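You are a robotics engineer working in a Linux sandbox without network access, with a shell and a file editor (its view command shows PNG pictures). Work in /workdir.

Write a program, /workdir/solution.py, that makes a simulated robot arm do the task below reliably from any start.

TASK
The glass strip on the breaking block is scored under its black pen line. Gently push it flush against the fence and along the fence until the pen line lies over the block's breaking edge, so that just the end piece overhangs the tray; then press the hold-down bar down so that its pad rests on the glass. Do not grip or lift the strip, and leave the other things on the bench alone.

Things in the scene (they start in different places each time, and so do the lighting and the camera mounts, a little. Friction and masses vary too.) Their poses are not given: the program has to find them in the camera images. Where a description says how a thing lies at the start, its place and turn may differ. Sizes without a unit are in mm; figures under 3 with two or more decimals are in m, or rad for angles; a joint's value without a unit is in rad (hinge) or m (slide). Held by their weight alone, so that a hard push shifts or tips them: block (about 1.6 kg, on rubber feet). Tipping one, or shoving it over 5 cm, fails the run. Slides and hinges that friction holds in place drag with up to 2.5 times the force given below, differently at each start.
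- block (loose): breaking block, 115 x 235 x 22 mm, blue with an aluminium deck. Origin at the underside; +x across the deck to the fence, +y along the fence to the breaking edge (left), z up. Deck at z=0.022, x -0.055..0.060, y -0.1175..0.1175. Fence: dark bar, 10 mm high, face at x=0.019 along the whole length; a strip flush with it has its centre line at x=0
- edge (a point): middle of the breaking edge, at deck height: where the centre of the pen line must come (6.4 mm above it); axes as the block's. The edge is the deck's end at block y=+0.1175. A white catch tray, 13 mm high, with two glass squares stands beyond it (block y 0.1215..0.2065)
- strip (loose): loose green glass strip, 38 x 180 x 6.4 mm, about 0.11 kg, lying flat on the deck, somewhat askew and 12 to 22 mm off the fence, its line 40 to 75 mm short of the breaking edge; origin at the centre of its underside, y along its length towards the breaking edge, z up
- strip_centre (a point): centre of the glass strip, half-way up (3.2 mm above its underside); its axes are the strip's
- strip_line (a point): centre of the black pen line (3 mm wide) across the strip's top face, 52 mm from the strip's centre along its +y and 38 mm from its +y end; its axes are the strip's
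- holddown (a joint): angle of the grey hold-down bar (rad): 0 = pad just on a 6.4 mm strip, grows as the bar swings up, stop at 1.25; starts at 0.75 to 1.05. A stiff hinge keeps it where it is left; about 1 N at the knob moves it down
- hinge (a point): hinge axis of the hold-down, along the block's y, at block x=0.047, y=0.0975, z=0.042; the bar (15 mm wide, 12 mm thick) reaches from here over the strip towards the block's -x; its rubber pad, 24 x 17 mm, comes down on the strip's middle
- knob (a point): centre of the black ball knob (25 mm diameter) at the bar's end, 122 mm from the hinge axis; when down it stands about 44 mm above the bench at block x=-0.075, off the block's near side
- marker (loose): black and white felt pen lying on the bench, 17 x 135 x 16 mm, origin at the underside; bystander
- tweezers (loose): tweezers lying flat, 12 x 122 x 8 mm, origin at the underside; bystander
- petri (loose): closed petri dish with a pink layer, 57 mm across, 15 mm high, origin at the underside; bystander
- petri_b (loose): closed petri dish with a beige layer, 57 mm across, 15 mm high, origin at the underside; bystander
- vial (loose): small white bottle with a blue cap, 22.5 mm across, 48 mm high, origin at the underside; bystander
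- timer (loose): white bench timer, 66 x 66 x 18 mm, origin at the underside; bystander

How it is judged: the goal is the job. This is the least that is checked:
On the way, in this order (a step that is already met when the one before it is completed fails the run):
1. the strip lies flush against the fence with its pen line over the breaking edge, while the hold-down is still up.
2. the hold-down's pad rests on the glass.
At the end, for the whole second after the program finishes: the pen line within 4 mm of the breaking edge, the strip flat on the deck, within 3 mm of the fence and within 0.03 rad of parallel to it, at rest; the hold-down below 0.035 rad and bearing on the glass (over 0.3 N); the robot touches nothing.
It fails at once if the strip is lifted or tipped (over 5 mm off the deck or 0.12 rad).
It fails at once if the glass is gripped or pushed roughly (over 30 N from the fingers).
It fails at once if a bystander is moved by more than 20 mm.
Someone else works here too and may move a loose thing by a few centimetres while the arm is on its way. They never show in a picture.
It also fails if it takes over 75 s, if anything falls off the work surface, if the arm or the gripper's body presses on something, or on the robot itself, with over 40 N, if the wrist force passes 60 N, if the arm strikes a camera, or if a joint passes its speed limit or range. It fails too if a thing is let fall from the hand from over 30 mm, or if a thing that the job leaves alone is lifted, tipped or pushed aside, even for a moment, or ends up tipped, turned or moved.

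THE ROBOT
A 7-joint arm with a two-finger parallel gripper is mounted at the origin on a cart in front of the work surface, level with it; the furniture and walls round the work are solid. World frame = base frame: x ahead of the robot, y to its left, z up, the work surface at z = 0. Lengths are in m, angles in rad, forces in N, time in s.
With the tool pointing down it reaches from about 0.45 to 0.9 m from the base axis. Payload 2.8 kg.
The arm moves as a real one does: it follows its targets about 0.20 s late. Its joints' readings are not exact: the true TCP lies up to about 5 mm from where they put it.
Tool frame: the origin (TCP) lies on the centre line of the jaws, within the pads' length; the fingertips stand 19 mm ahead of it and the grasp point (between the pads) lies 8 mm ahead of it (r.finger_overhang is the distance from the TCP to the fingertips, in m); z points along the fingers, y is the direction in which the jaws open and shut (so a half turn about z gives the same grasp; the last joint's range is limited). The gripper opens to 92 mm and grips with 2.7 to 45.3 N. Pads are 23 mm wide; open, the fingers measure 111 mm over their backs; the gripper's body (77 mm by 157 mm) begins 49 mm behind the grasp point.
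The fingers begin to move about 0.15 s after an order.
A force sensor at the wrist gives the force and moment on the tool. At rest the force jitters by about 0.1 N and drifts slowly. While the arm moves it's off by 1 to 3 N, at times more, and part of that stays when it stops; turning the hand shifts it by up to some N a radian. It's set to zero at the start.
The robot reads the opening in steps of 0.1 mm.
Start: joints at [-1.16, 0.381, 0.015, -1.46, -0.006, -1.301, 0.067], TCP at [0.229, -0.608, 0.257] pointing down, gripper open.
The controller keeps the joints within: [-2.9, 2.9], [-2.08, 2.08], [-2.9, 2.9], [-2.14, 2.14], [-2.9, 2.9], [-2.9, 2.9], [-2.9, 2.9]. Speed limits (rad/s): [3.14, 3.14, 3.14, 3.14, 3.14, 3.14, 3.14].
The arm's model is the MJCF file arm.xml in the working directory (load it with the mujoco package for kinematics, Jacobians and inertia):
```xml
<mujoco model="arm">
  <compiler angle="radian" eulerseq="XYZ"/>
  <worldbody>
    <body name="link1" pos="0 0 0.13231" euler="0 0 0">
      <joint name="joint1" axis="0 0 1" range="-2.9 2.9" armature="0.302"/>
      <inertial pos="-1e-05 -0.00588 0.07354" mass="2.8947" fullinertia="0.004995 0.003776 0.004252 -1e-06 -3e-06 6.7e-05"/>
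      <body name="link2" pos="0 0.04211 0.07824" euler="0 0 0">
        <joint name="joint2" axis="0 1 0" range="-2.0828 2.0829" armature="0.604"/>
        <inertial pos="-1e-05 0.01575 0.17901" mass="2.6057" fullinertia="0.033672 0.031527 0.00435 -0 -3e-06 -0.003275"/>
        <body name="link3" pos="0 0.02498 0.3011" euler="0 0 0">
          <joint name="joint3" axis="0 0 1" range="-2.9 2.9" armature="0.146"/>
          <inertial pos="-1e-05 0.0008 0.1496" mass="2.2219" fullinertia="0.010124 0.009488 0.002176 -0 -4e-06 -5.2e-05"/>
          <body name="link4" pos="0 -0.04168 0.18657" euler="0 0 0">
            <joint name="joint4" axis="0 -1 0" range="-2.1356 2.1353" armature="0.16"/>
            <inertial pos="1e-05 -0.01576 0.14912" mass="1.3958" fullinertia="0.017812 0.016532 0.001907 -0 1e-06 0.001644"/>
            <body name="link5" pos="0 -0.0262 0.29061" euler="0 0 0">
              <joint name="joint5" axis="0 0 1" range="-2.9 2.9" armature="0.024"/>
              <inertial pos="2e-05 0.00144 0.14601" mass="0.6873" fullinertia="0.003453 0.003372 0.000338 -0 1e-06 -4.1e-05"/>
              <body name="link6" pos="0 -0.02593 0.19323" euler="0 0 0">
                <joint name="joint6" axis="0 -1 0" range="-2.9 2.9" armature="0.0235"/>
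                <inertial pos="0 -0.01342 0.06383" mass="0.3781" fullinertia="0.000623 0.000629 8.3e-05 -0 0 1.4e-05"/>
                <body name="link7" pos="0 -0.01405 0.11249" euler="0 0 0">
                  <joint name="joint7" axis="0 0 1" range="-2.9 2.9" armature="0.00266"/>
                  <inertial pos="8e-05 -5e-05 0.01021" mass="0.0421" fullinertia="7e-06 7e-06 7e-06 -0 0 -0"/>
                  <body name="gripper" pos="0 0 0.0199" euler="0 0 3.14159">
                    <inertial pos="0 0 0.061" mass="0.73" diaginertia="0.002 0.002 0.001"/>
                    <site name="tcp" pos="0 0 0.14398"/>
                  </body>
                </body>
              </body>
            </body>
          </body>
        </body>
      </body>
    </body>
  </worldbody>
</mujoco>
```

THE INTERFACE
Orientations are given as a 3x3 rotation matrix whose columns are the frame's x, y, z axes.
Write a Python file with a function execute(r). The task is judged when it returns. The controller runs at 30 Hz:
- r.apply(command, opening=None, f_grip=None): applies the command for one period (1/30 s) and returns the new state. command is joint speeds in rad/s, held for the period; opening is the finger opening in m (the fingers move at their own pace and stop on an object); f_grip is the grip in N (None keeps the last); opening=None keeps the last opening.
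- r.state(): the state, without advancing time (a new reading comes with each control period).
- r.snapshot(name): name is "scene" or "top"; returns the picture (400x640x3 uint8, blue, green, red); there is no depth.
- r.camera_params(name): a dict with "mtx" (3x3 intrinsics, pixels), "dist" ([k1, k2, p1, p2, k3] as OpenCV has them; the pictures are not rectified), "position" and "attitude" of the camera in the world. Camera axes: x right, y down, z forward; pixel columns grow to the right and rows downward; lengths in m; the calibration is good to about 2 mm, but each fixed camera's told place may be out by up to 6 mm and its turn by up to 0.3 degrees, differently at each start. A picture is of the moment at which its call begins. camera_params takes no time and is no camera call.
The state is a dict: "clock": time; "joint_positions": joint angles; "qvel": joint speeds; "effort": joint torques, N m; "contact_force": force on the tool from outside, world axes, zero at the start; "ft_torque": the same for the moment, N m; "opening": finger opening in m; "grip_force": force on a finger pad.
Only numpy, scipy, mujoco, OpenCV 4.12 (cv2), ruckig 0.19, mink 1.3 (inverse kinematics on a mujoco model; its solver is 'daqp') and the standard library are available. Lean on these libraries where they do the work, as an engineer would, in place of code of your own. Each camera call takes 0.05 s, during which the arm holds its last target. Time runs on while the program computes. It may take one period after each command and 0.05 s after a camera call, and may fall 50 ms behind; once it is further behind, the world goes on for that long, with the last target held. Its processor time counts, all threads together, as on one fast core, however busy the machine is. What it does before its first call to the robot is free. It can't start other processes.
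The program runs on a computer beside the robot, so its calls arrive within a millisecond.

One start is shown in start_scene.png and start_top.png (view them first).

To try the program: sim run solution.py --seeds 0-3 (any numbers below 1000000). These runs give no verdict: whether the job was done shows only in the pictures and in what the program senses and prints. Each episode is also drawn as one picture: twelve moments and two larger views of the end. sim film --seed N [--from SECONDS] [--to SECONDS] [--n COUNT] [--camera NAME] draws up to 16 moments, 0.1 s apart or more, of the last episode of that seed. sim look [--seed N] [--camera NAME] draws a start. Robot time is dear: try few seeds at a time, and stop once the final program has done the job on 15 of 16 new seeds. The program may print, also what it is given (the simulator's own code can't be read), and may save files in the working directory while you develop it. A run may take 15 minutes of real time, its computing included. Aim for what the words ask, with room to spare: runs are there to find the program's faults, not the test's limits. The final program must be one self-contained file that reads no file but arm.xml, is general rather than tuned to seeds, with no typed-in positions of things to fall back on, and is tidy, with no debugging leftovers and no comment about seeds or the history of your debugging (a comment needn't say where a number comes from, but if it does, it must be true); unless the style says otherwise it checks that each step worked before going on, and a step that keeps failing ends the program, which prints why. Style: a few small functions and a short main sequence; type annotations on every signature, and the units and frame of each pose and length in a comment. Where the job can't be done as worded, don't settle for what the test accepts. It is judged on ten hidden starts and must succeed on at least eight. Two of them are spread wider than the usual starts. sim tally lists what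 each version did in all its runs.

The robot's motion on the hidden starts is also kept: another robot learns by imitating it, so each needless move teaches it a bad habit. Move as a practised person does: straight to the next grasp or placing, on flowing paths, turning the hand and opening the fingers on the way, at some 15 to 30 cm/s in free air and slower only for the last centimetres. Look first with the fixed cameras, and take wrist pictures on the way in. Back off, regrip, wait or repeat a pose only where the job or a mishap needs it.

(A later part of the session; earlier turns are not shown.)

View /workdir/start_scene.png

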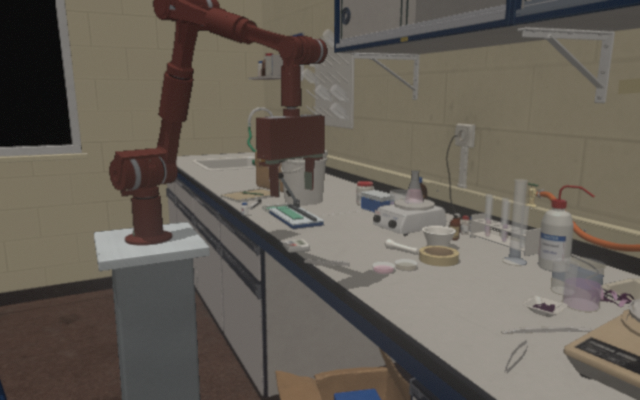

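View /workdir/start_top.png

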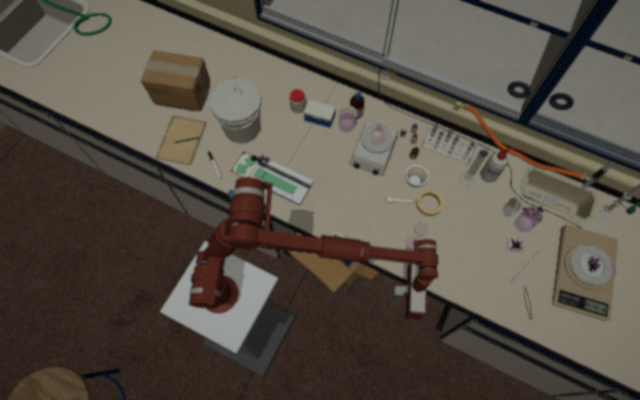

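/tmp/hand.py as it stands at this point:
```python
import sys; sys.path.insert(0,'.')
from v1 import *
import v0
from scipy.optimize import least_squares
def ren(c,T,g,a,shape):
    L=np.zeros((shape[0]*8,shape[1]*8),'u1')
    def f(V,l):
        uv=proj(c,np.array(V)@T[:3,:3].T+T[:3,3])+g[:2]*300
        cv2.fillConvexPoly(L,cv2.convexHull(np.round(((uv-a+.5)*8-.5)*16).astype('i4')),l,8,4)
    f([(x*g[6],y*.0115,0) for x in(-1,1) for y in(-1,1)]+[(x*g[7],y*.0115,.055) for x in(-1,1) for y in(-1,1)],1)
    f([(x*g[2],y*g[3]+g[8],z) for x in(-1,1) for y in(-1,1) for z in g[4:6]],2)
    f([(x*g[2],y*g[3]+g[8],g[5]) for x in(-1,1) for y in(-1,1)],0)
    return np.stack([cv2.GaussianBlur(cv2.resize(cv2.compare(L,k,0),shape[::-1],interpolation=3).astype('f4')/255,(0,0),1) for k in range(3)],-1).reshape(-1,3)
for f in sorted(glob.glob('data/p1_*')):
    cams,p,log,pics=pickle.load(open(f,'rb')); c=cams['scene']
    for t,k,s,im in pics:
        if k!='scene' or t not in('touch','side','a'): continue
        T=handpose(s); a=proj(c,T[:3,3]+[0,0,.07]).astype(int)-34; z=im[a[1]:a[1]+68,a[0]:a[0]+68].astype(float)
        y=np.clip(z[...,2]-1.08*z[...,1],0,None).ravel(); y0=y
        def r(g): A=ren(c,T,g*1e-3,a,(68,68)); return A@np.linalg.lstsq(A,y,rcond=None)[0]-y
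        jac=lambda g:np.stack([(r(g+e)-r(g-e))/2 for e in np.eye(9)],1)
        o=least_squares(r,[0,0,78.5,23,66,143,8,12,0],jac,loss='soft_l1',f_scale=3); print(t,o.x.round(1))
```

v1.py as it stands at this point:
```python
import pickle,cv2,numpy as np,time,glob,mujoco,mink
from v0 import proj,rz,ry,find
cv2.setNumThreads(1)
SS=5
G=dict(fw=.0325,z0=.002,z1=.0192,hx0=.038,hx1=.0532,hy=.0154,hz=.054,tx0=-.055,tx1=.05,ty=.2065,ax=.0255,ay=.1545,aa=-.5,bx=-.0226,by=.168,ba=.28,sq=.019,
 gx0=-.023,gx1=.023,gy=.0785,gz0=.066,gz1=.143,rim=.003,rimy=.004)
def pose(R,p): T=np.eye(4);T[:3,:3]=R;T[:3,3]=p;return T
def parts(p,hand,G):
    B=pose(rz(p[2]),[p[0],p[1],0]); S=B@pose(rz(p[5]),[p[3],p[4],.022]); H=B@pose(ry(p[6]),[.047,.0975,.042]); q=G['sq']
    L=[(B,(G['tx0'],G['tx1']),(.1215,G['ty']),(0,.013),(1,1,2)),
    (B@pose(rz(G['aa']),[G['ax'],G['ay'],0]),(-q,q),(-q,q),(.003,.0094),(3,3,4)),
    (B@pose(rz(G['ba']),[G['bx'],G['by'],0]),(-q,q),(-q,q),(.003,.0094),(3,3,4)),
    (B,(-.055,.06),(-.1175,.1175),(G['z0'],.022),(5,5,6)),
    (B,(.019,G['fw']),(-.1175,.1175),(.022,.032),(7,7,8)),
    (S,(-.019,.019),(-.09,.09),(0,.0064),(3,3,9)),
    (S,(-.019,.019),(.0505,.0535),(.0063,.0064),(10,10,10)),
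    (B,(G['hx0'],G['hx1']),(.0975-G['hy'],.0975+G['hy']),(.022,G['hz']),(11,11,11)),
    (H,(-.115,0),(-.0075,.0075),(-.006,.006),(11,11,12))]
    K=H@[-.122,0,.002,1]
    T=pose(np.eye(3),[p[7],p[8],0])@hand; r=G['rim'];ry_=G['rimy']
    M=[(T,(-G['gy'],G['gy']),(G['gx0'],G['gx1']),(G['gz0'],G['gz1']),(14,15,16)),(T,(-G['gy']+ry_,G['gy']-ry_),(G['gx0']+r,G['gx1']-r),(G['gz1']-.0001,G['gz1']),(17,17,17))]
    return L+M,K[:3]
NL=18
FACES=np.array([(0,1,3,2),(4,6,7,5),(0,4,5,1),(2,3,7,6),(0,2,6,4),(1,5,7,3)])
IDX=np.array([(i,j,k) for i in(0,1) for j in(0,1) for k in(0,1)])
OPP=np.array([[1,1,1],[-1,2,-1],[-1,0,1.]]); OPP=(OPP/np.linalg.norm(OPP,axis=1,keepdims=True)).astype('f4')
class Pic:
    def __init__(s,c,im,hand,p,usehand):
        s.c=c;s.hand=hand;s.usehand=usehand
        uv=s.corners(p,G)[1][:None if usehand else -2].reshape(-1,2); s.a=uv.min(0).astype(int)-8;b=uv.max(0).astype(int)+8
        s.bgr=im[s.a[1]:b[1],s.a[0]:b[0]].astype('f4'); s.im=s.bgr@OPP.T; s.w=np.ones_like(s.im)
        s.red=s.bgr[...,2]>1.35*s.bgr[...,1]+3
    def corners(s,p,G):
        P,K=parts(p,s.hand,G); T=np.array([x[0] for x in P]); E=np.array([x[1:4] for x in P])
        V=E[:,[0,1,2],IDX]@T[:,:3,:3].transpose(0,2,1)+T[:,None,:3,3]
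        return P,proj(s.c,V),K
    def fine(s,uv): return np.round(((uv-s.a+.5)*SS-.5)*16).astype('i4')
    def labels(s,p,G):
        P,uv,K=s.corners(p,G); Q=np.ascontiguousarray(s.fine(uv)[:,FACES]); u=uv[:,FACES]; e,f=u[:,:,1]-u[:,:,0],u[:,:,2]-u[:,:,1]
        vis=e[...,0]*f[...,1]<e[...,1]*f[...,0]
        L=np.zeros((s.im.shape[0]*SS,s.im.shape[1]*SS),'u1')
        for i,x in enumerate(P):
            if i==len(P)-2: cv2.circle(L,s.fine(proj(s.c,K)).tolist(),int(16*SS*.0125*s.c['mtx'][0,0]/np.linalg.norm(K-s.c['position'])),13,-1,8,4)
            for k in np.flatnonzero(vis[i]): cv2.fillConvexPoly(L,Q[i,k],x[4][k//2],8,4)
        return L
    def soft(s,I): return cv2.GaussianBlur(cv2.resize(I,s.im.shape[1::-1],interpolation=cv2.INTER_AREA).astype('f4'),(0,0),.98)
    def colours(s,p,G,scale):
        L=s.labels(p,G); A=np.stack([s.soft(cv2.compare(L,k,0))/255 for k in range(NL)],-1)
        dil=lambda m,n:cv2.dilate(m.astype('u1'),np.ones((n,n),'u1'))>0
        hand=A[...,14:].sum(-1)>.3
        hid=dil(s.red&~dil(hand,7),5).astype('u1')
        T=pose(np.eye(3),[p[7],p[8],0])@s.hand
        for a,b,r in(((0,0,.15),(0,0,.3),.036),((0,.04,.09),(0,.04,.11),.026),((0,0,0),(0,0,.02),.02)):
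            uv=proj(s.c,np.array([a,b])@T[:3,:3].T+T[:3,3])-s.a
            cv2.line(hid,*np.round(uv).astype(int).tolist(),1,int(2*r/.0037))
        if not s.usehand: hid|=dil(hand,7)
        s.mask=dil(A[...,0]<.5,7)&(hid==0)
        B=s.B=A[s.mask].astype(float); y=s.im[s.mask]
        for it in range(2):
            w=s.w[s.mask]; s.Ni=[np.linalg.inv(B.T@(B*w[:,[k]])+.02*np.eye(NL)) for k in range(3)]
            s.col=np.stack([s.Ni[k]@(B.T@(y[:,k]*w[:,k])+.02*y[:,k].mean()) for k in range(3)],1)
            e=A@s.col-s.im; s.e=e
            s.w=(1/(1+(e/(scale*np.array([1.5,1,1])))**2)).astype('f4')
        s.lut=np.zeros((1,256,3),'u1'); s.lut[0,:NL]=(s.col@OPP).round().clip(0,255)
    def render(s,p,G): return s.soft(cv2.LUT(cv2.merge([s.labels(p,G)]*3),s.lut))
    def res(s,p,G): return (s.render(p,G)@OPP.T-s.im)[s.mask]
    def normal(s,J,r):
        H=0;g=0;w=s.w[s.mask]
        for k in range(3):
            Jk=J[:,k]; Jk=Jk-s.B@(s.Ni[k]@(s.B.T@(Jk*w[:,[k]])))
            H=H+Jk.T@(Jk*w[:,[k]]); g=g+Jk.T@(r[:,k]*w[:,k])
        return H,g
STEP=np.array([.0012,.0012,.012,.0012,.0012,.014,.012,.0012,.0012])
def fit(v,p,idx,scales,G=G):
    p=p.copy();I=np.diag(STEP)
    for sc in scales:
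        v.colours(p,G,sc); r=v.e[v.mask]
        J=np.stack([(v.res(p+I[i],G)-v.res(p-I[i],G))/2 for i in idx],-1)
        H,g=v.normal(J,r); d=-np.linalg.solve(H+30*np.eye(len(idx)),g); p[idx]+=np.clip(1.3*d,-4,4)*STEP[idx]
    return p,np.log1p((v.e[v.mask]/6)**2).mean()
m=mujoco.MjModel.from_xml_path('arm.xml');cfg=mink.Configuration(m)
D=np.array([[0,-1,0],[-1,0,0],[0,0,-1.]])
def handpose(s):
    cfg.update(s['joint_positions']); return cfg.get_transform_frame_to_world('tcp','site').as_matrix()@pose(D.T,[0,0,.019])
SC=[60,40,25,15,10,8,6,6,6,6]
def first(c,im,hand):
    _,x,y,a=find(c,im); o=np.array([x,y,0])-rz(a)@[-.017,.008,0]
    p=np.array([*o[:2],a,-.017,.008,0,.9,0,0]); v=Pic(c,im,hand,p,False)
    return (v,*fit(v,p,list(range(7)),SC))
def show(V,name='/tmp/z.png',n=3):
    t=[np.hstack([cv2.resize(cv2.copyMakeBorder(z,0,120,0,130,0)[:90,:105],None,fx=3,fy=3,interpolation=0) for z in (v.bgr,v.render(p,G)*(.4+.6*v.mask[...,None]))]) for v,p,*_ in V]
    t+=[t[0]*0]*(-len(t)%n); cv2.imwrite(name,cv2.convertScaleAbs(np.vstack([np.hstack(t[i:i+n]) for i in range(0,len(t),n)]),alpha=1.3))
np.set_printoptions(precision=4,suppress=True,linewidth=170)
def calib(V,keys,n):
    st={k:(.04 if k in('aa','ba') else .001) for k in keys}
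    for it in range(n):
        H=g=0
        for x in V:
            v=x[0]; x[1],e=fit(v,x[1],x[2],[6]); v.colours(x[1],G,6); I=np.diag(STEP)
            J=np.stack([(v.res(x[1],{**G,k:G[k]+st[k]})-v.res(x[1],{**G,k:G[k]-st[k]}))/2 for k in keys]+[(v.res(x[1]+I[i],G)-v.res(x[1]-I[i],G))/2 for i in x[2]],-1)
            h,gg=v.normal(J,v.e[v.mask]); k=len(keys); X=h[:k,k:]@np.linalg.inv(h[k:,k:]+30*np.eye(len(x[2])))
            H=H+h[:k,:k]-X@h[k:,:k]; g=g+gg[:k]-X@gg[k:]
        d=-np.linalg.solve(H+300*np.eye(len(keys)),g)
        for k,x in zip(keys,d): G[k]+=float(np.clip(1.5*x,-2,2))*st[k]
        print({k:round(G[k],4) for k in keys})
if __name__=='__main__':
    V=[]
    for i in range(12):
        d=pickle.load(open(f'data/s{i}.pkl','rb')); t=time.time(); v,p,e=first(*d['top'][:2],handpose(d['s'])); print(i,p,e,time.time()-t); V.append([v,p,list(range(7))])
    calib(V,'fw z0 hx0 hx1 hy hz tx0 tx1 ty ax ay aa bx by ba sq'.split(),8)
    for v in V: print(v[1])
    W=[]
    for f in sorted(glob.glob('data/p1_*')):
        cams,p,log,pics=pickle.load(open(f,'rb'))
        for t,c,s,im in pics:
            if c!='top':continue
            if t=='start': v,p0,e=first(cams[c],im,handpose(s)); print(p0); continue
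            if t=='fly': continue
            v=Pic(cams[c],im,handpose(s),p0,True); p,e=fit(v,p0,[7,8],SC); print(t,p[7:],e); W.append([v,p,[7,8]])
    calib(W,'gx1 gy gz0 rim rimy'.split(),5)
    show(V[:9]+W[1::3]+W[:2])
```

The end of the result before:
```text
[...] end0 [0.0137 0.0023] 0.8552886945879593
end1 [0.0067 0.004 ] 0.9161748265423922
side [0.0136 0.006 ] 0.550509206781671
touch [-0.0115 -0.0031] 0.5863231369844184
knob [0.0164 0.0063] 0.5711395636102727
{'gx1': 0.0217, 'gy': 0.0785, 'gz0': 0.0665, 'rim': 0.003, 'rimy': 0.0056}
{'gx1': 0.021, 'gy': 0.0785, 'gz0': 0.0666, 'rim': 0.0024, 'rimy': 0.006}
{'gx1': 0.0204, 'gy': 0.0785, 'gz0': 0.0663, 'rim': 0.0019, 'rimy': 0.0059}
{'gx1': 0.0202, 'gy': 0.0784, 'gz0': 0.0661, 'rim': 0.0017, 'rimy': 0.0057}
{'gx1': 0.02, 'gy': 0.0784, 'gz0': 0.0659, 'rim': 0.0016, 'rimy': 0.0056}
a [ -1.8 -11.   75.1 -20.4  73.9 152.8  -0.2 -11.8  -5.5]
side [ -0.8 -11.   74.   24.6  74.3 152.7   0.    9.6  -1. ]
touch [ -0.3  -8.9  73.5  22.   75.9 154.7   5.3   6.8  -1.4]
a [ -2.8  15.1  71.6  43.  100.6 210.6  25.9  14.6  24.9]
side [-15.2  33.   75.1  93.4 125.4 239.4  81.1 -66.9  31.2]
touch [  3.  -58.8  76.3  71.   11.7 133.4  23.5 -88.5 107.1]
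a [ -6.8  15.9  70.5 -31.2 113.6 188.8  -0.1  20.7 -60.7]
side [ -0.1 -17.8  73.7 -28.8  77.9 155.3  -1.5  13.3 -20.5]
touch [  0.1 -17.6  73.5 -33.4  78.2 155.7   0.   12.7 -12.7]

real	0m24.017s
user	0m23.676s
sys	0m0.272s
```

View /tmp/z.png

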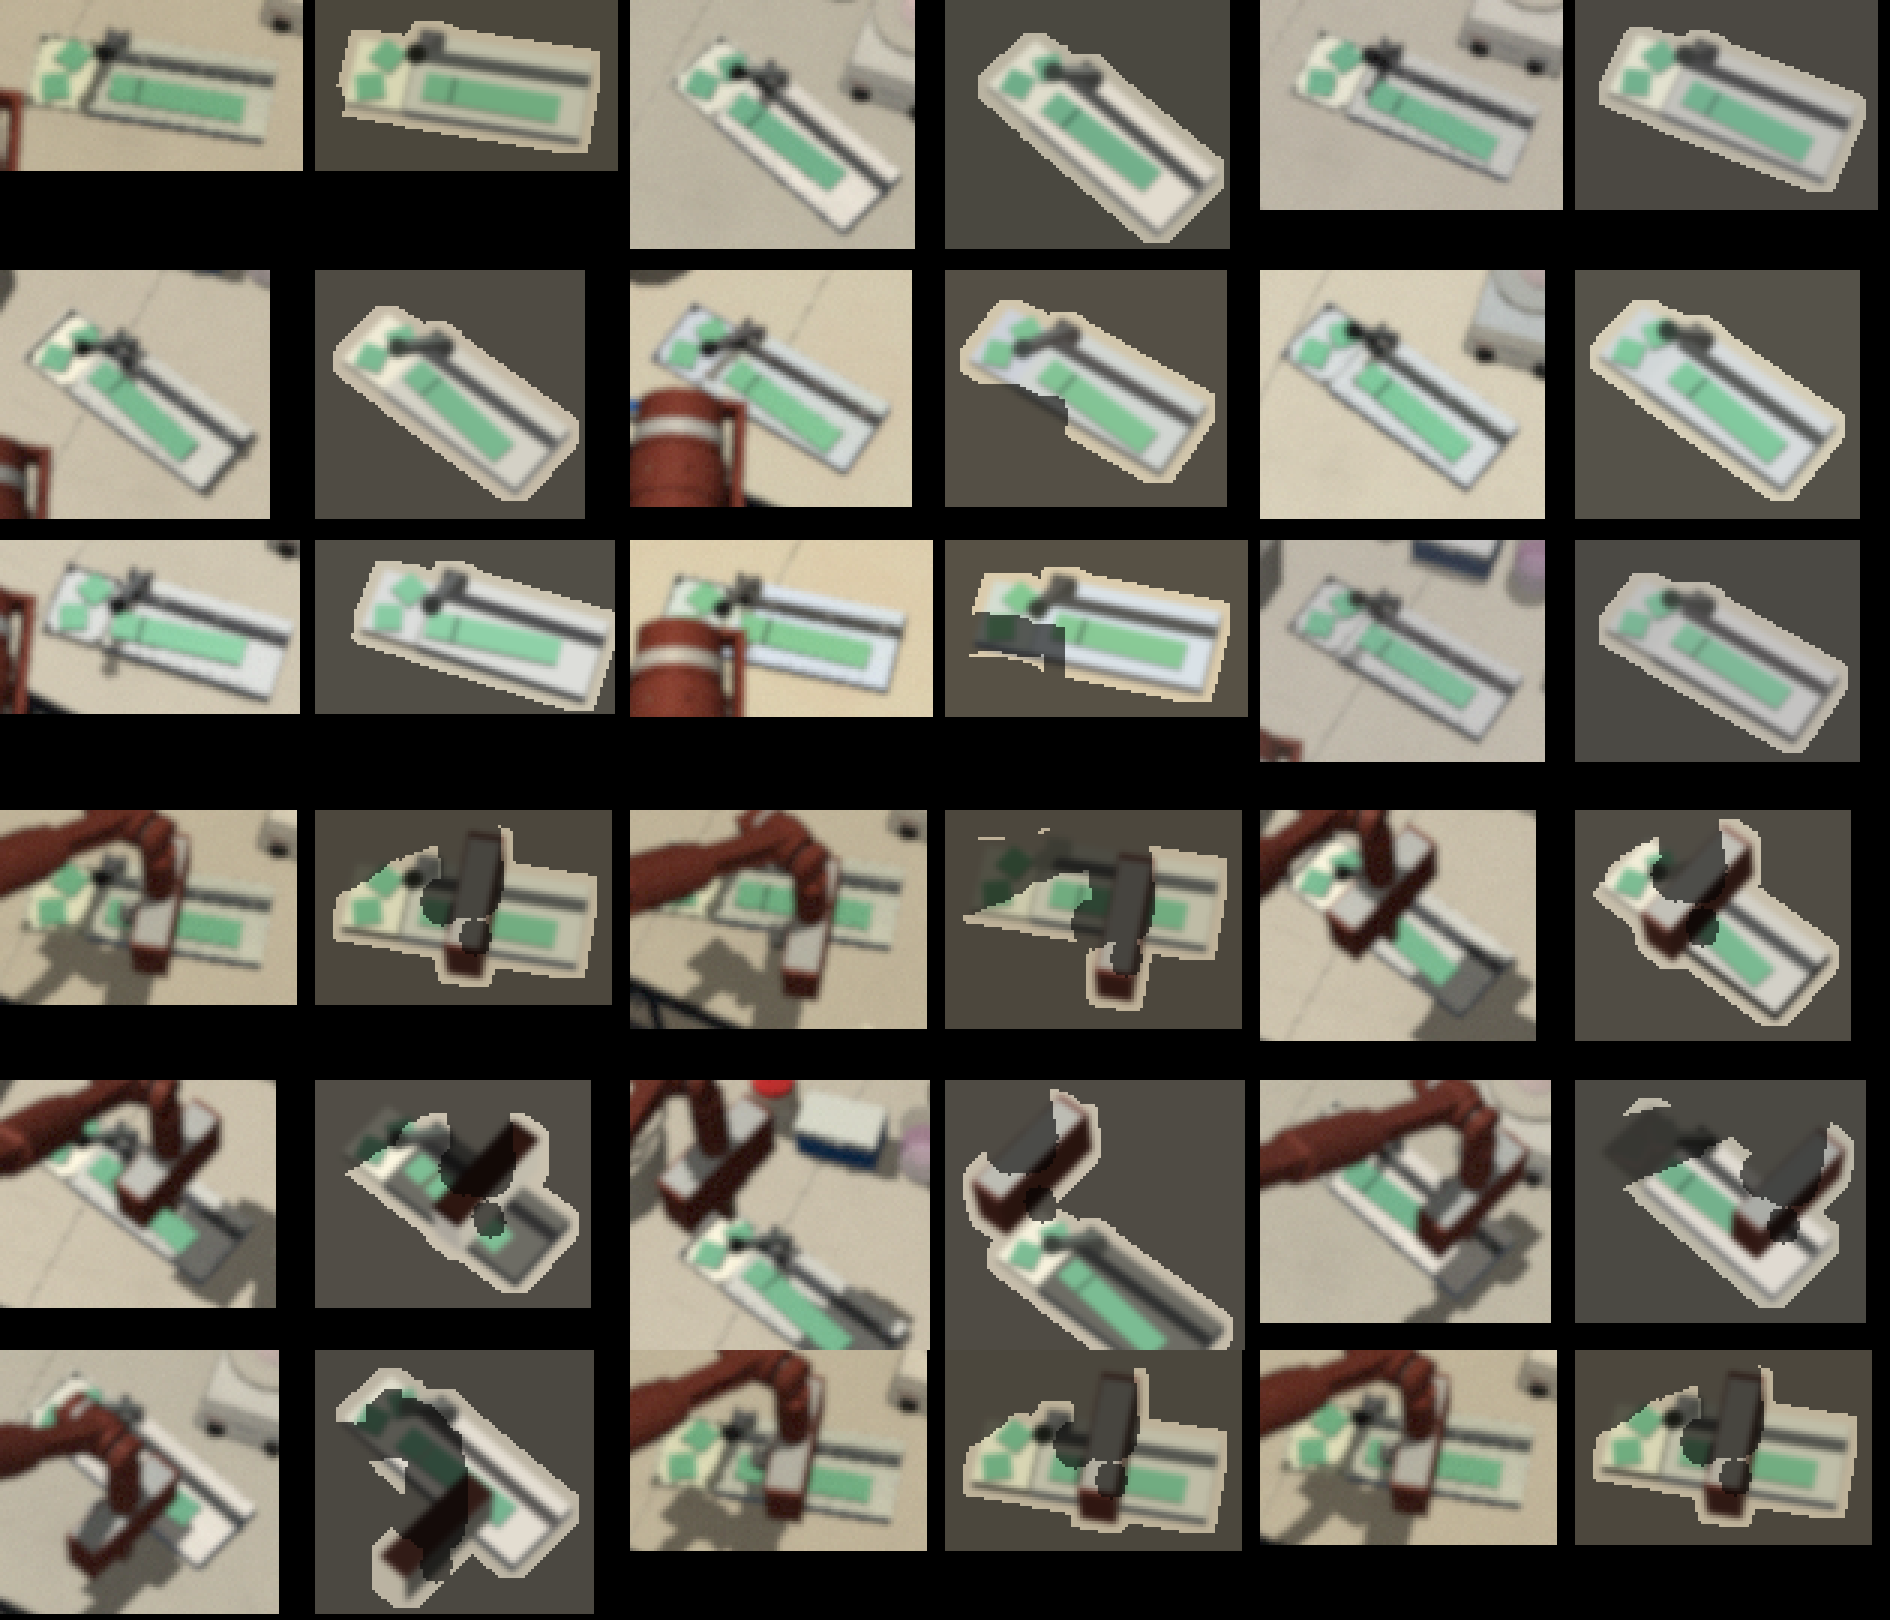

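```bash
cd /workdir; export OPENBLAS_NUM_THREADS=1; cat > /tmp/hand.py <<'E'
import sys; sys.path.insert(0,'.')
from v1 import *
from scipy.optimize import least_squares
n=76
def ren(c,T,g,a):
    L=np.zeros((n*8,n*8),'u1')
    def f(V,l):
        uv=proj(c,np.array(V)@T[:3,:3].T+T[:3,3])+g[:2]*300
        cv2.fillConvexPoly(L,cv2.convexHull(np.round(((uv-a+.5)*8-.5)*16).astype('i4')),l,8,4)
    f([(x*g[6],y*.0115,0) for x in(-1,1) for y in(-1,1)]+[(x*g[7],y*.0115,.03) for x in(-1,1) for y in(-1,1)],1)
    f([(x*g[2]+g[9],y*g[3]+g[8],z) for x in(-1,1) for y in(-1,1) for z in g[4:6]],2)
    f([(x*g[2]+g[9],-g[3]+g[8],z) for x in(-1,1) for z in g[4:6]],3)
    f([(x*g[2]+g[9],y*g[3]+g[8],g[5]) for x in(-1,1) for y in(-1,1)],4)
    return np.stack([cv2.GaussianBlur(cv2.resize(cv2.compare(L,k,0),(n,n),interpolation=3).astype('f4')/255,(0,0),1) for k in range(5)],-1).reshape(-1,5).astype(float)
D_=[];sh=[]
for f in sorted(glob.glob('data/p1_*')):
    cams,p,log,pics=pickle.load(open(f,'rb')); c=cams['scene']
    st=np.array([im for t,k,s,im in pics if k=='scene']).astype(float); rd=st[...,2]/(st[...,1]+1)
    o=np.argsort(rd,0)[:3]; bg=np.take_along_axis(st,o[...,None],0).mean(0)
    for t,k,s,im in pics:
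        if k!='scene' or t not in('touch','side','end0','hover'): continue
        T=handpose(s); a=proj(c,T[:3,3]+[0,0,.07]).astype(int)-n//2; z=im[a[1]:a[1]+n,a[0]:a[0]+n].astype(float).reshape(-1,3); b=bg[a[1]:a[1]+n,a[0]:a[0]+n].reshape(-1,3)
        def r(g,z=z,b=b,c=c,T=T,a=a,img=False):
            A=ren(c,T,g*1e-3,a); y=z-A[:,:1]*b; P=A[:,1:]@np.linalg.lstsq(A[:,1:],y,rcond=None)[0]
            return np.hstack([z.reshape(n,n,3),(P+A[:,:1]*b).reshape(n,n,3)]) if img else (P-y).ravel()
        g=np.array([0,0,76,22,66,143,8,10,0,0.])
        g[:2]=min(((u,v) for u in range(-15,16,5) for v in range(-15,16,5)),key=lambda q:np.abs(r(np.r_[q,g[2:]])).sum())
        jac=lambda g:np.stack([(r(g+e)-r(g-e))/2 for e in np.eye(10)],1)
        o=least_squares(r,g,jac,loss='soft_l1',f_scale=5); print(t,o.x.round(1)); sh.append(r(o.x,img=True))
cv2.imwrite('/tmp/z.png',cv2.resize(cv2.convertScaleAbs(np.vstack([np.hstack(sh[i:i+3]) for i in(0,3,6,9)]),alpha=1.3),None,fx=4,fy=4,interpolation=0))
E
python /tmp/hand.py
```

View /tmp/z.png

```text
hover [  0.8 -14.9  74.2  24.9  64.9 141.    9.7   8.9   5.6   3.9]
end0 [ -0.4 -36.5  76.9  28.9  23.1 112.7   8.   11.7  75.6  71.1]
side [  0.  -30.   74.9  26.   48.5 123.3   7.6   9.3  15.9  13.1]
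touch [  0.1  -4.9  77.4  20.7  76.  150.5  17.2   3.   -1.6  -0.8]
hover [ -7.  -13.8  76.8  20.4  67.5 145.7   7.    8.2   1.7   1.8]
end0 [ -8.8 -43.8  77.7  13.1  38.4 116.5   6.2  28.   -9.9   3. ]
side [ -6.9  -7.1  73.4  31.4  82.9 164.    6.6   7.9 -32.7  -4.1]
touch [ -6.8 -17.7  77.2  18.9  65.7 142.    7.6   9.6  -7.8  -0.6]
hover [  1.7 -27.8  75.9  20.9  60.6 142.5   8.1   9.9 -21.1  -1.8]
end0 [  0.3 -48.6  78.9  19.2  38.5 116.3   7.6  23.6  -1.3   2.8]
side [  1.8 -18.4  75.7  27.2  70.5 154.2   7.1   9.1 -11.9  -0.4]
touch [ -0.3 -47.4  73.2  20.9  60.2 139.9   6.5  26.5 -84.9  -9.5]
```

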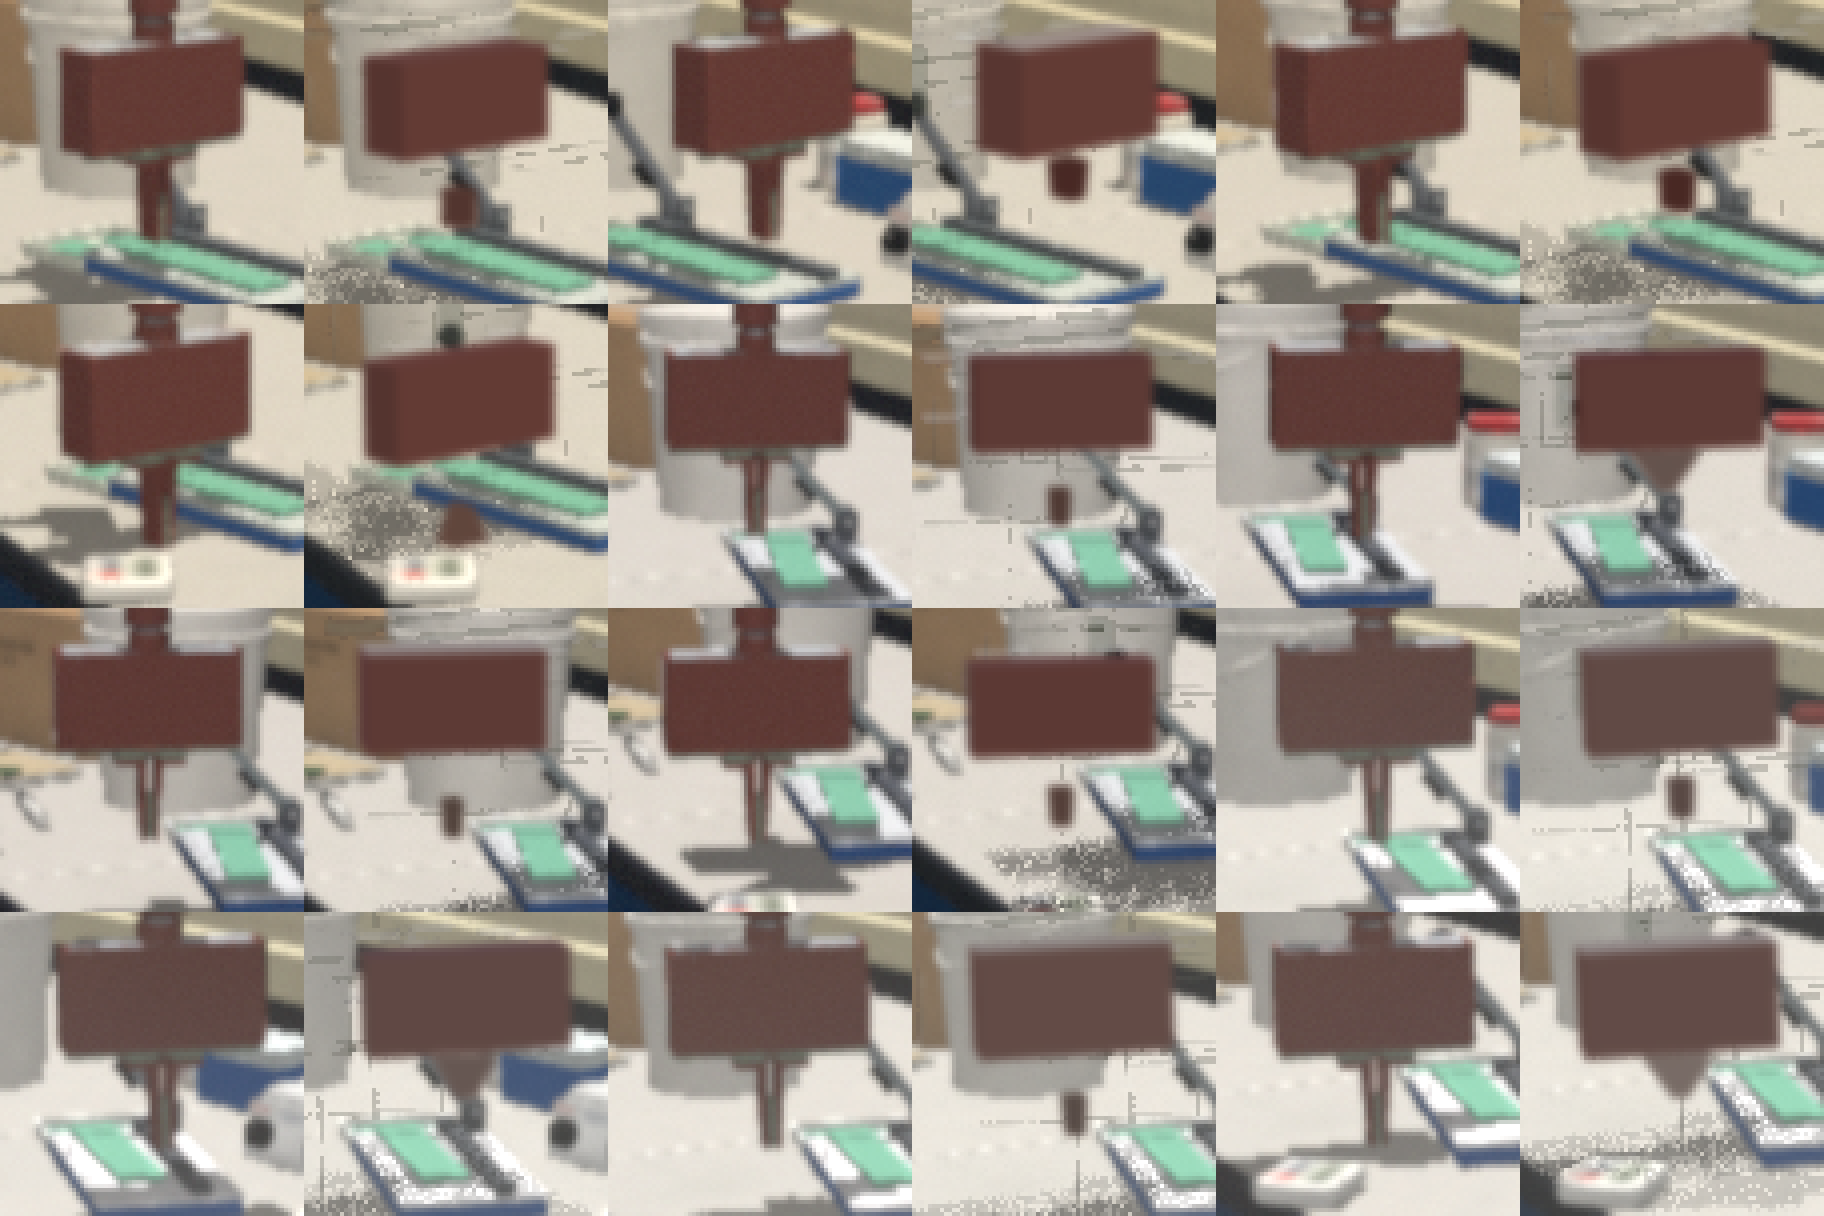

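```bash
cd /workdir; export OPENBLAS_NUM_THREADS=1; python - <<'E'
s=open('/tmp/hand.py').read()
s=s.replace("y*.0115,.03)","y*.0115,.075)")
s=s[:s.index("        g=np.array([0,0")]+'''        g=np.array([0,0,77,21,76,153,7,12,0,0.])
        g[:2]=min(((u,v) for u in range(-15,16,3) for v in range(-15,16,3)),key=lambda q:np.abs(r(np.r_[q,g[2:]])).sum()); D_.append((r,g[:2]))
x=np.r_[g[2:],np.ravel([d[1] for d in D_])]
for it in range(25):
    H=np.eye(len(x));b=np.zeros(len(x))
    for i,(r,_) in enumerate(D_):
        ix=np.r_[8+2*i,9+2*i,0:8]; g=x[ix]; e=r(g); w=1/(1+(e/10)**2); J=np.stack([(r(g+q)-r(g-q))/2 for q in np.eye(10)],1)
        H[np.ix_(ix,ix)]+=J.T@(J*w[:,None]); b[ix]+=J.T@(w*e)
    x-=1.5*np.linalg.solve(H,b)
print(x[:8].round(1)); print(x[8:].reshape(-1,2).round(1).T)
'''
open('/tmp/hand2.py','w').write(s)
E
python /tmp/hand2.py
```

```text
[ 77.   21.3  77.9 160.6   5.7  12.6   0.3   1.3]
[[-0.1 -0.3  0.2 -0.4 -6.9 -6.7 -7.1 -7.   2.4  2.5  2.3  1.9]
 [-2.7 -2.4 -2.8 -2.9 -4.9 -4.3 -5.1 -5.2 -6.7 -6.7 -7.8 -7.4]]
```

```bash
cd /workdir; export OPENBLAS_NUM_THREADS=1; python - <<'E'
s=open('v1.py').read()
a=s.index("G=dict");b=s.index("def pose")
s=s[:a]+"""G=dict(fw=.0328,z0=.001,z1=.0192,hx0=.0378,hx1=.0532,hy=.0152,hz=.048,tx0=-.0527,tx1=.042,ty=.198,ax=.0254,ay=.1563,aa=-.5,bx=-.0228,by=.1701,ba=.3,sq=.0184,
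 gx=.021,gy=.077,gz0=.078,gz1=.160,rim=.002,rimy=.004,ro=0.,ro2=0.)
"""+s[b:]
s=s.replace("(G['gx0'],G['gx1'])","(-G['gx'],G['gx'])").replace("(-G['gy']+ry_,G['gy']-ry_),(G['gx0']+r,G['gx1']-r)","(-G['gy']+ry_+G['ro'],G['gy']-ry_+G['ro']),(-G['gx']+r+G['ro2'],G['gx']-r+G['ro2'])")
s=s.replace("((0,0,.15),(0,0,.3),.036),((0,.04,.09),(0,.04,.11),.026)","((0,0,.17),(0,0,.3),.03),((0,.04,.09),(0,.04,.11),.024)")
s=s[:s.index("if __name__")]+'''
def coarse(v,p):
    L=v.labels(p,G); side=v.soft(cv2.inRange(L,14,16))/255; body=v.soft(cv2.inRange(L,14,17))/255
    m=cv2.dilate((body>.5).astype('u1'),np.ones((5,5),'u1'))
    T=pose(np.eye(3),[p[7],p[8],0])@v.hand
    uv=proj(v.c,np.array([(0,0,.17),(0,0,.3)])@T[:3,:3].T+T[:3,3])-v.a; cv2.line(m,*np.round(uv).astype(int).tolist(),0,18)
    red=np.clip((v.bgr[...,2]/(v.bgr[...,1]+3)-1.15)/.5,0,1); n=7
    s=cv2.matchTemplate(cv2.copyMakeBorder(red,n,n,n,n,0),side,cv2.TM_SQDIFF,mask=m)
    d=np.array(cv2.minMaxLoc(s)[2])-n; o=T[:3,3]+[0,0,.12]
    J=(proj(v.c,o+.01*np.eye(3)[:2])-proj(v.c,o)).T/.01
    p=p.copy(); p[7:]+=np.linalg.solve(J,d); return p
if __name__=='__main__':
    W=[];F=[]
    for f in sorted(glob.glob('data/p1_*')):
        cams,p,log,pics=pickle.load(open(f,'rb'))
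        for t,c,s,im in pics:
            if c!='top':continue
            if t=='start': v,p0,e=first(cams[c],im,handpose(s)); continue
            if t=='fly' and handpose(s)[0,3]<.42: continue
            v=Pic(cams[c],im,handpose(s),p0,True); pc=coarse(v,p0); p,e=fit(v,pc,[7,8],SC[2:]);  W.append([v,p,[7,8],t,pc,p0,np.abs(s['qvel']).max()])
    calib([w for w in W if w[3]!='fly'],'gx gy gz0 rim rimy ro ro2'.split(),8)
    for v,p,_,t,pc,p0,qv in W:
        p,e=fit(v,p,[7,8],[6]*3); q,e2=fit(v,p,list(range(7)),SC[2:]); print(t,(pc[7:]*1e3).round(1),(p[7:]*1e3).round(1),round(e,2),((q-p0)[:7]*1e3).round(1),round(qv,2))
    show(W[::2])
'''
open('v1.py','w').write(s)
E
python v1.py
```

View /tmp/z.png

```text
{'gx': 0.0208, 'gy': 0.0772, 'gz0': 0.0788, 'rim': 0.0012, 'rimy': 0.0047, 'ro': -0.0004, 'ro2': -0.001}
{'gx': 0.0208, 'gy': 0.0774, 'gz0': 0.0792, 'rim': 0.0009, 'rimy': 0.0051, 'ro': -0.0005, 'ro2': -0.0014}
{'gx': 0.0208, 'gy': 0.0774, 'gz0': 0.079, 'rim': 0.0008, 'rimy': 0.0052, 'ro': -0.0006, 'ro2': -0.0017}
{'gx': 0.0208, 'gy': 0.0774, 'gz0': 0.0791, 'rim': 0.0008, 'rimy': 0.0052, 'ro': -0.0007, 'ro2': -0.0018}
{'gx': 0.0208, 'gy': 0.0775, 'gz0': 0.0792, 'rim': 0.0007, 'rimy': 0.0054, 'ro': -0.0007, 'ro2': -0.0017}
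{'gx': 0.0208, 'gy': 0.0775, 'gz0': 0.0792, 'rim': 0.0007, 'rimy': 0.0055, 'ro': -0.0008, 'ro2': -0.0018}
{'gx': 0.0208, 'gy': 0.0775, 'gz0': 0.0796, 'rim': 0.0008, 'rimy': 0.0053, 'ro': -0.0006, 'ro2': -0.0017}
{'gx': 0.0208, 'gy': 0.0775, 'gz0': 0.0796, 'rim': 0.0008, 'rimy': 0.0053, 'ro': -0.0006, 'ro2': -0.0017}
a [-6.  12.8] [-5.1 11. ] 0.42 [-0.  -0.2  1.6 -0.5  0.6  7.1  2.9] 0.24
hover [-6.2 13.2] [-5.5 11.1] 0.47 [ 0.  -0.2  2.  -0.3  0.6  3.7  2.8] 0.0
end0 [-1.  11.7] [-4.4 11.6] 0.61 [ 0.3  0.2 -0.3  0.4  0.  -1.5 -2.8] 0.0
end1 [-4.7 10. ] [-5.4 11.1] 0.58 [ 0.5  0.   2.5 -0.1  0.4 -0.5 -2.2] 0.0
side [-2.6 14.7] [-5.9 11.2] 0.38 [-0.6  1.9 -1.   0.1 -2.1  1.2 -0.7] 0.01
touch [-2.7 15.1] [-5.7 11.7] 0.35 [-0.4  1.5 -0.8 -0.3 -1.5  4.1 18.7] 0.0
knob [-0.9 11. ] [-4.2 10.8] 0.33 [ 0.1 -0.2  0.8  0.1  0.3 -0.4  2.3] 0.0
fly [11.   5.4] [7.9 5.3] 0.48 [ 0.2 -0.3 -7.3 -0.1 -0.1  8.1 -4.3] 0.66
a [11.2  5.6] [8.2 6. ] 0.62 [ 0.6 -0.5  4.5 -1.6 -3.9 -7.1 -3. ] 0.16
hover [11.5  5.7] [8.2 6.5] 0.65 [ -3.9  -0.9 -24.2   3.6   2.1  30.8  14.6] 0.0
end0 [11.6  5.4] [8.7 6.3] 0.48 [-1.8 -7.   0.1  0.6  6.9  4.2 30.6] 0.0
end1 [11.6  5.6] [8.5 6.8] 0.74 [-2.6 -8.9 -7.8 -0.7 12.6 18.7 39.4] 0.0
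side [11.1  5.5] [8.1 6.4] 0.53 [ -0.9  -3.2  -3.4  -0.8  -5.2  -4.5 -26.8] 0.0
touch [6.  7.2] [7.9 6.2] 0.54 [ -0.8  -2.7  -5.2   2.9  -6.3 -90.8 -12. ] 0.0
knob [5.9 7.1] [8.5 6.7] 0.76 [ 0.3 -1.  -1.5 -0.8  2.5 16.4 -2.1] 0.0
fly [6.7 3.1] [6.7 1.9] 0.34 [ 0.2  0.3  0.  -0.1  1.9 -0.9 -0.1] 0.95
a [7.2 3.5] [7.  1.6] 0.59 [ 0.2 -0.2 -1.5 -1.1 -1.5 19.9 -9.4] 0.35
hover [9.  0.3] [6.7 1.7] 0.55 [ 0.3  0.  -3.   0.8  0.2 -2.5  2. ] 0.0
end0 [9.1 0.1] [7.2 1.3] 0.8 [-0.7 -1.9 -5.5 -0.6  2.2  6.1 -0.1] 0.0
end1 [9.1 0.2] [6.8 1.5] 0.74 [ 0.4  0.  -6.   0.6 -0.7  0.5  6. ] 0.0
side [8.8 0.3] [6.8 1.8] 0.51 [ -0.   -0.5  -1.9   0.1   0.2 -17.   24.9] 0.0
touch [9.  0.3] [6.1 1.2] 0.56 [  0.1  -0.8  -5.1  -1.1   2.5   4.  -31.8] 0.0
knob [8.7 0.5] [7.3 1.7] 0.55 [ 0.3  0.4 -0.1  0.3 -0.2  2.4  6. ] 0.0
```

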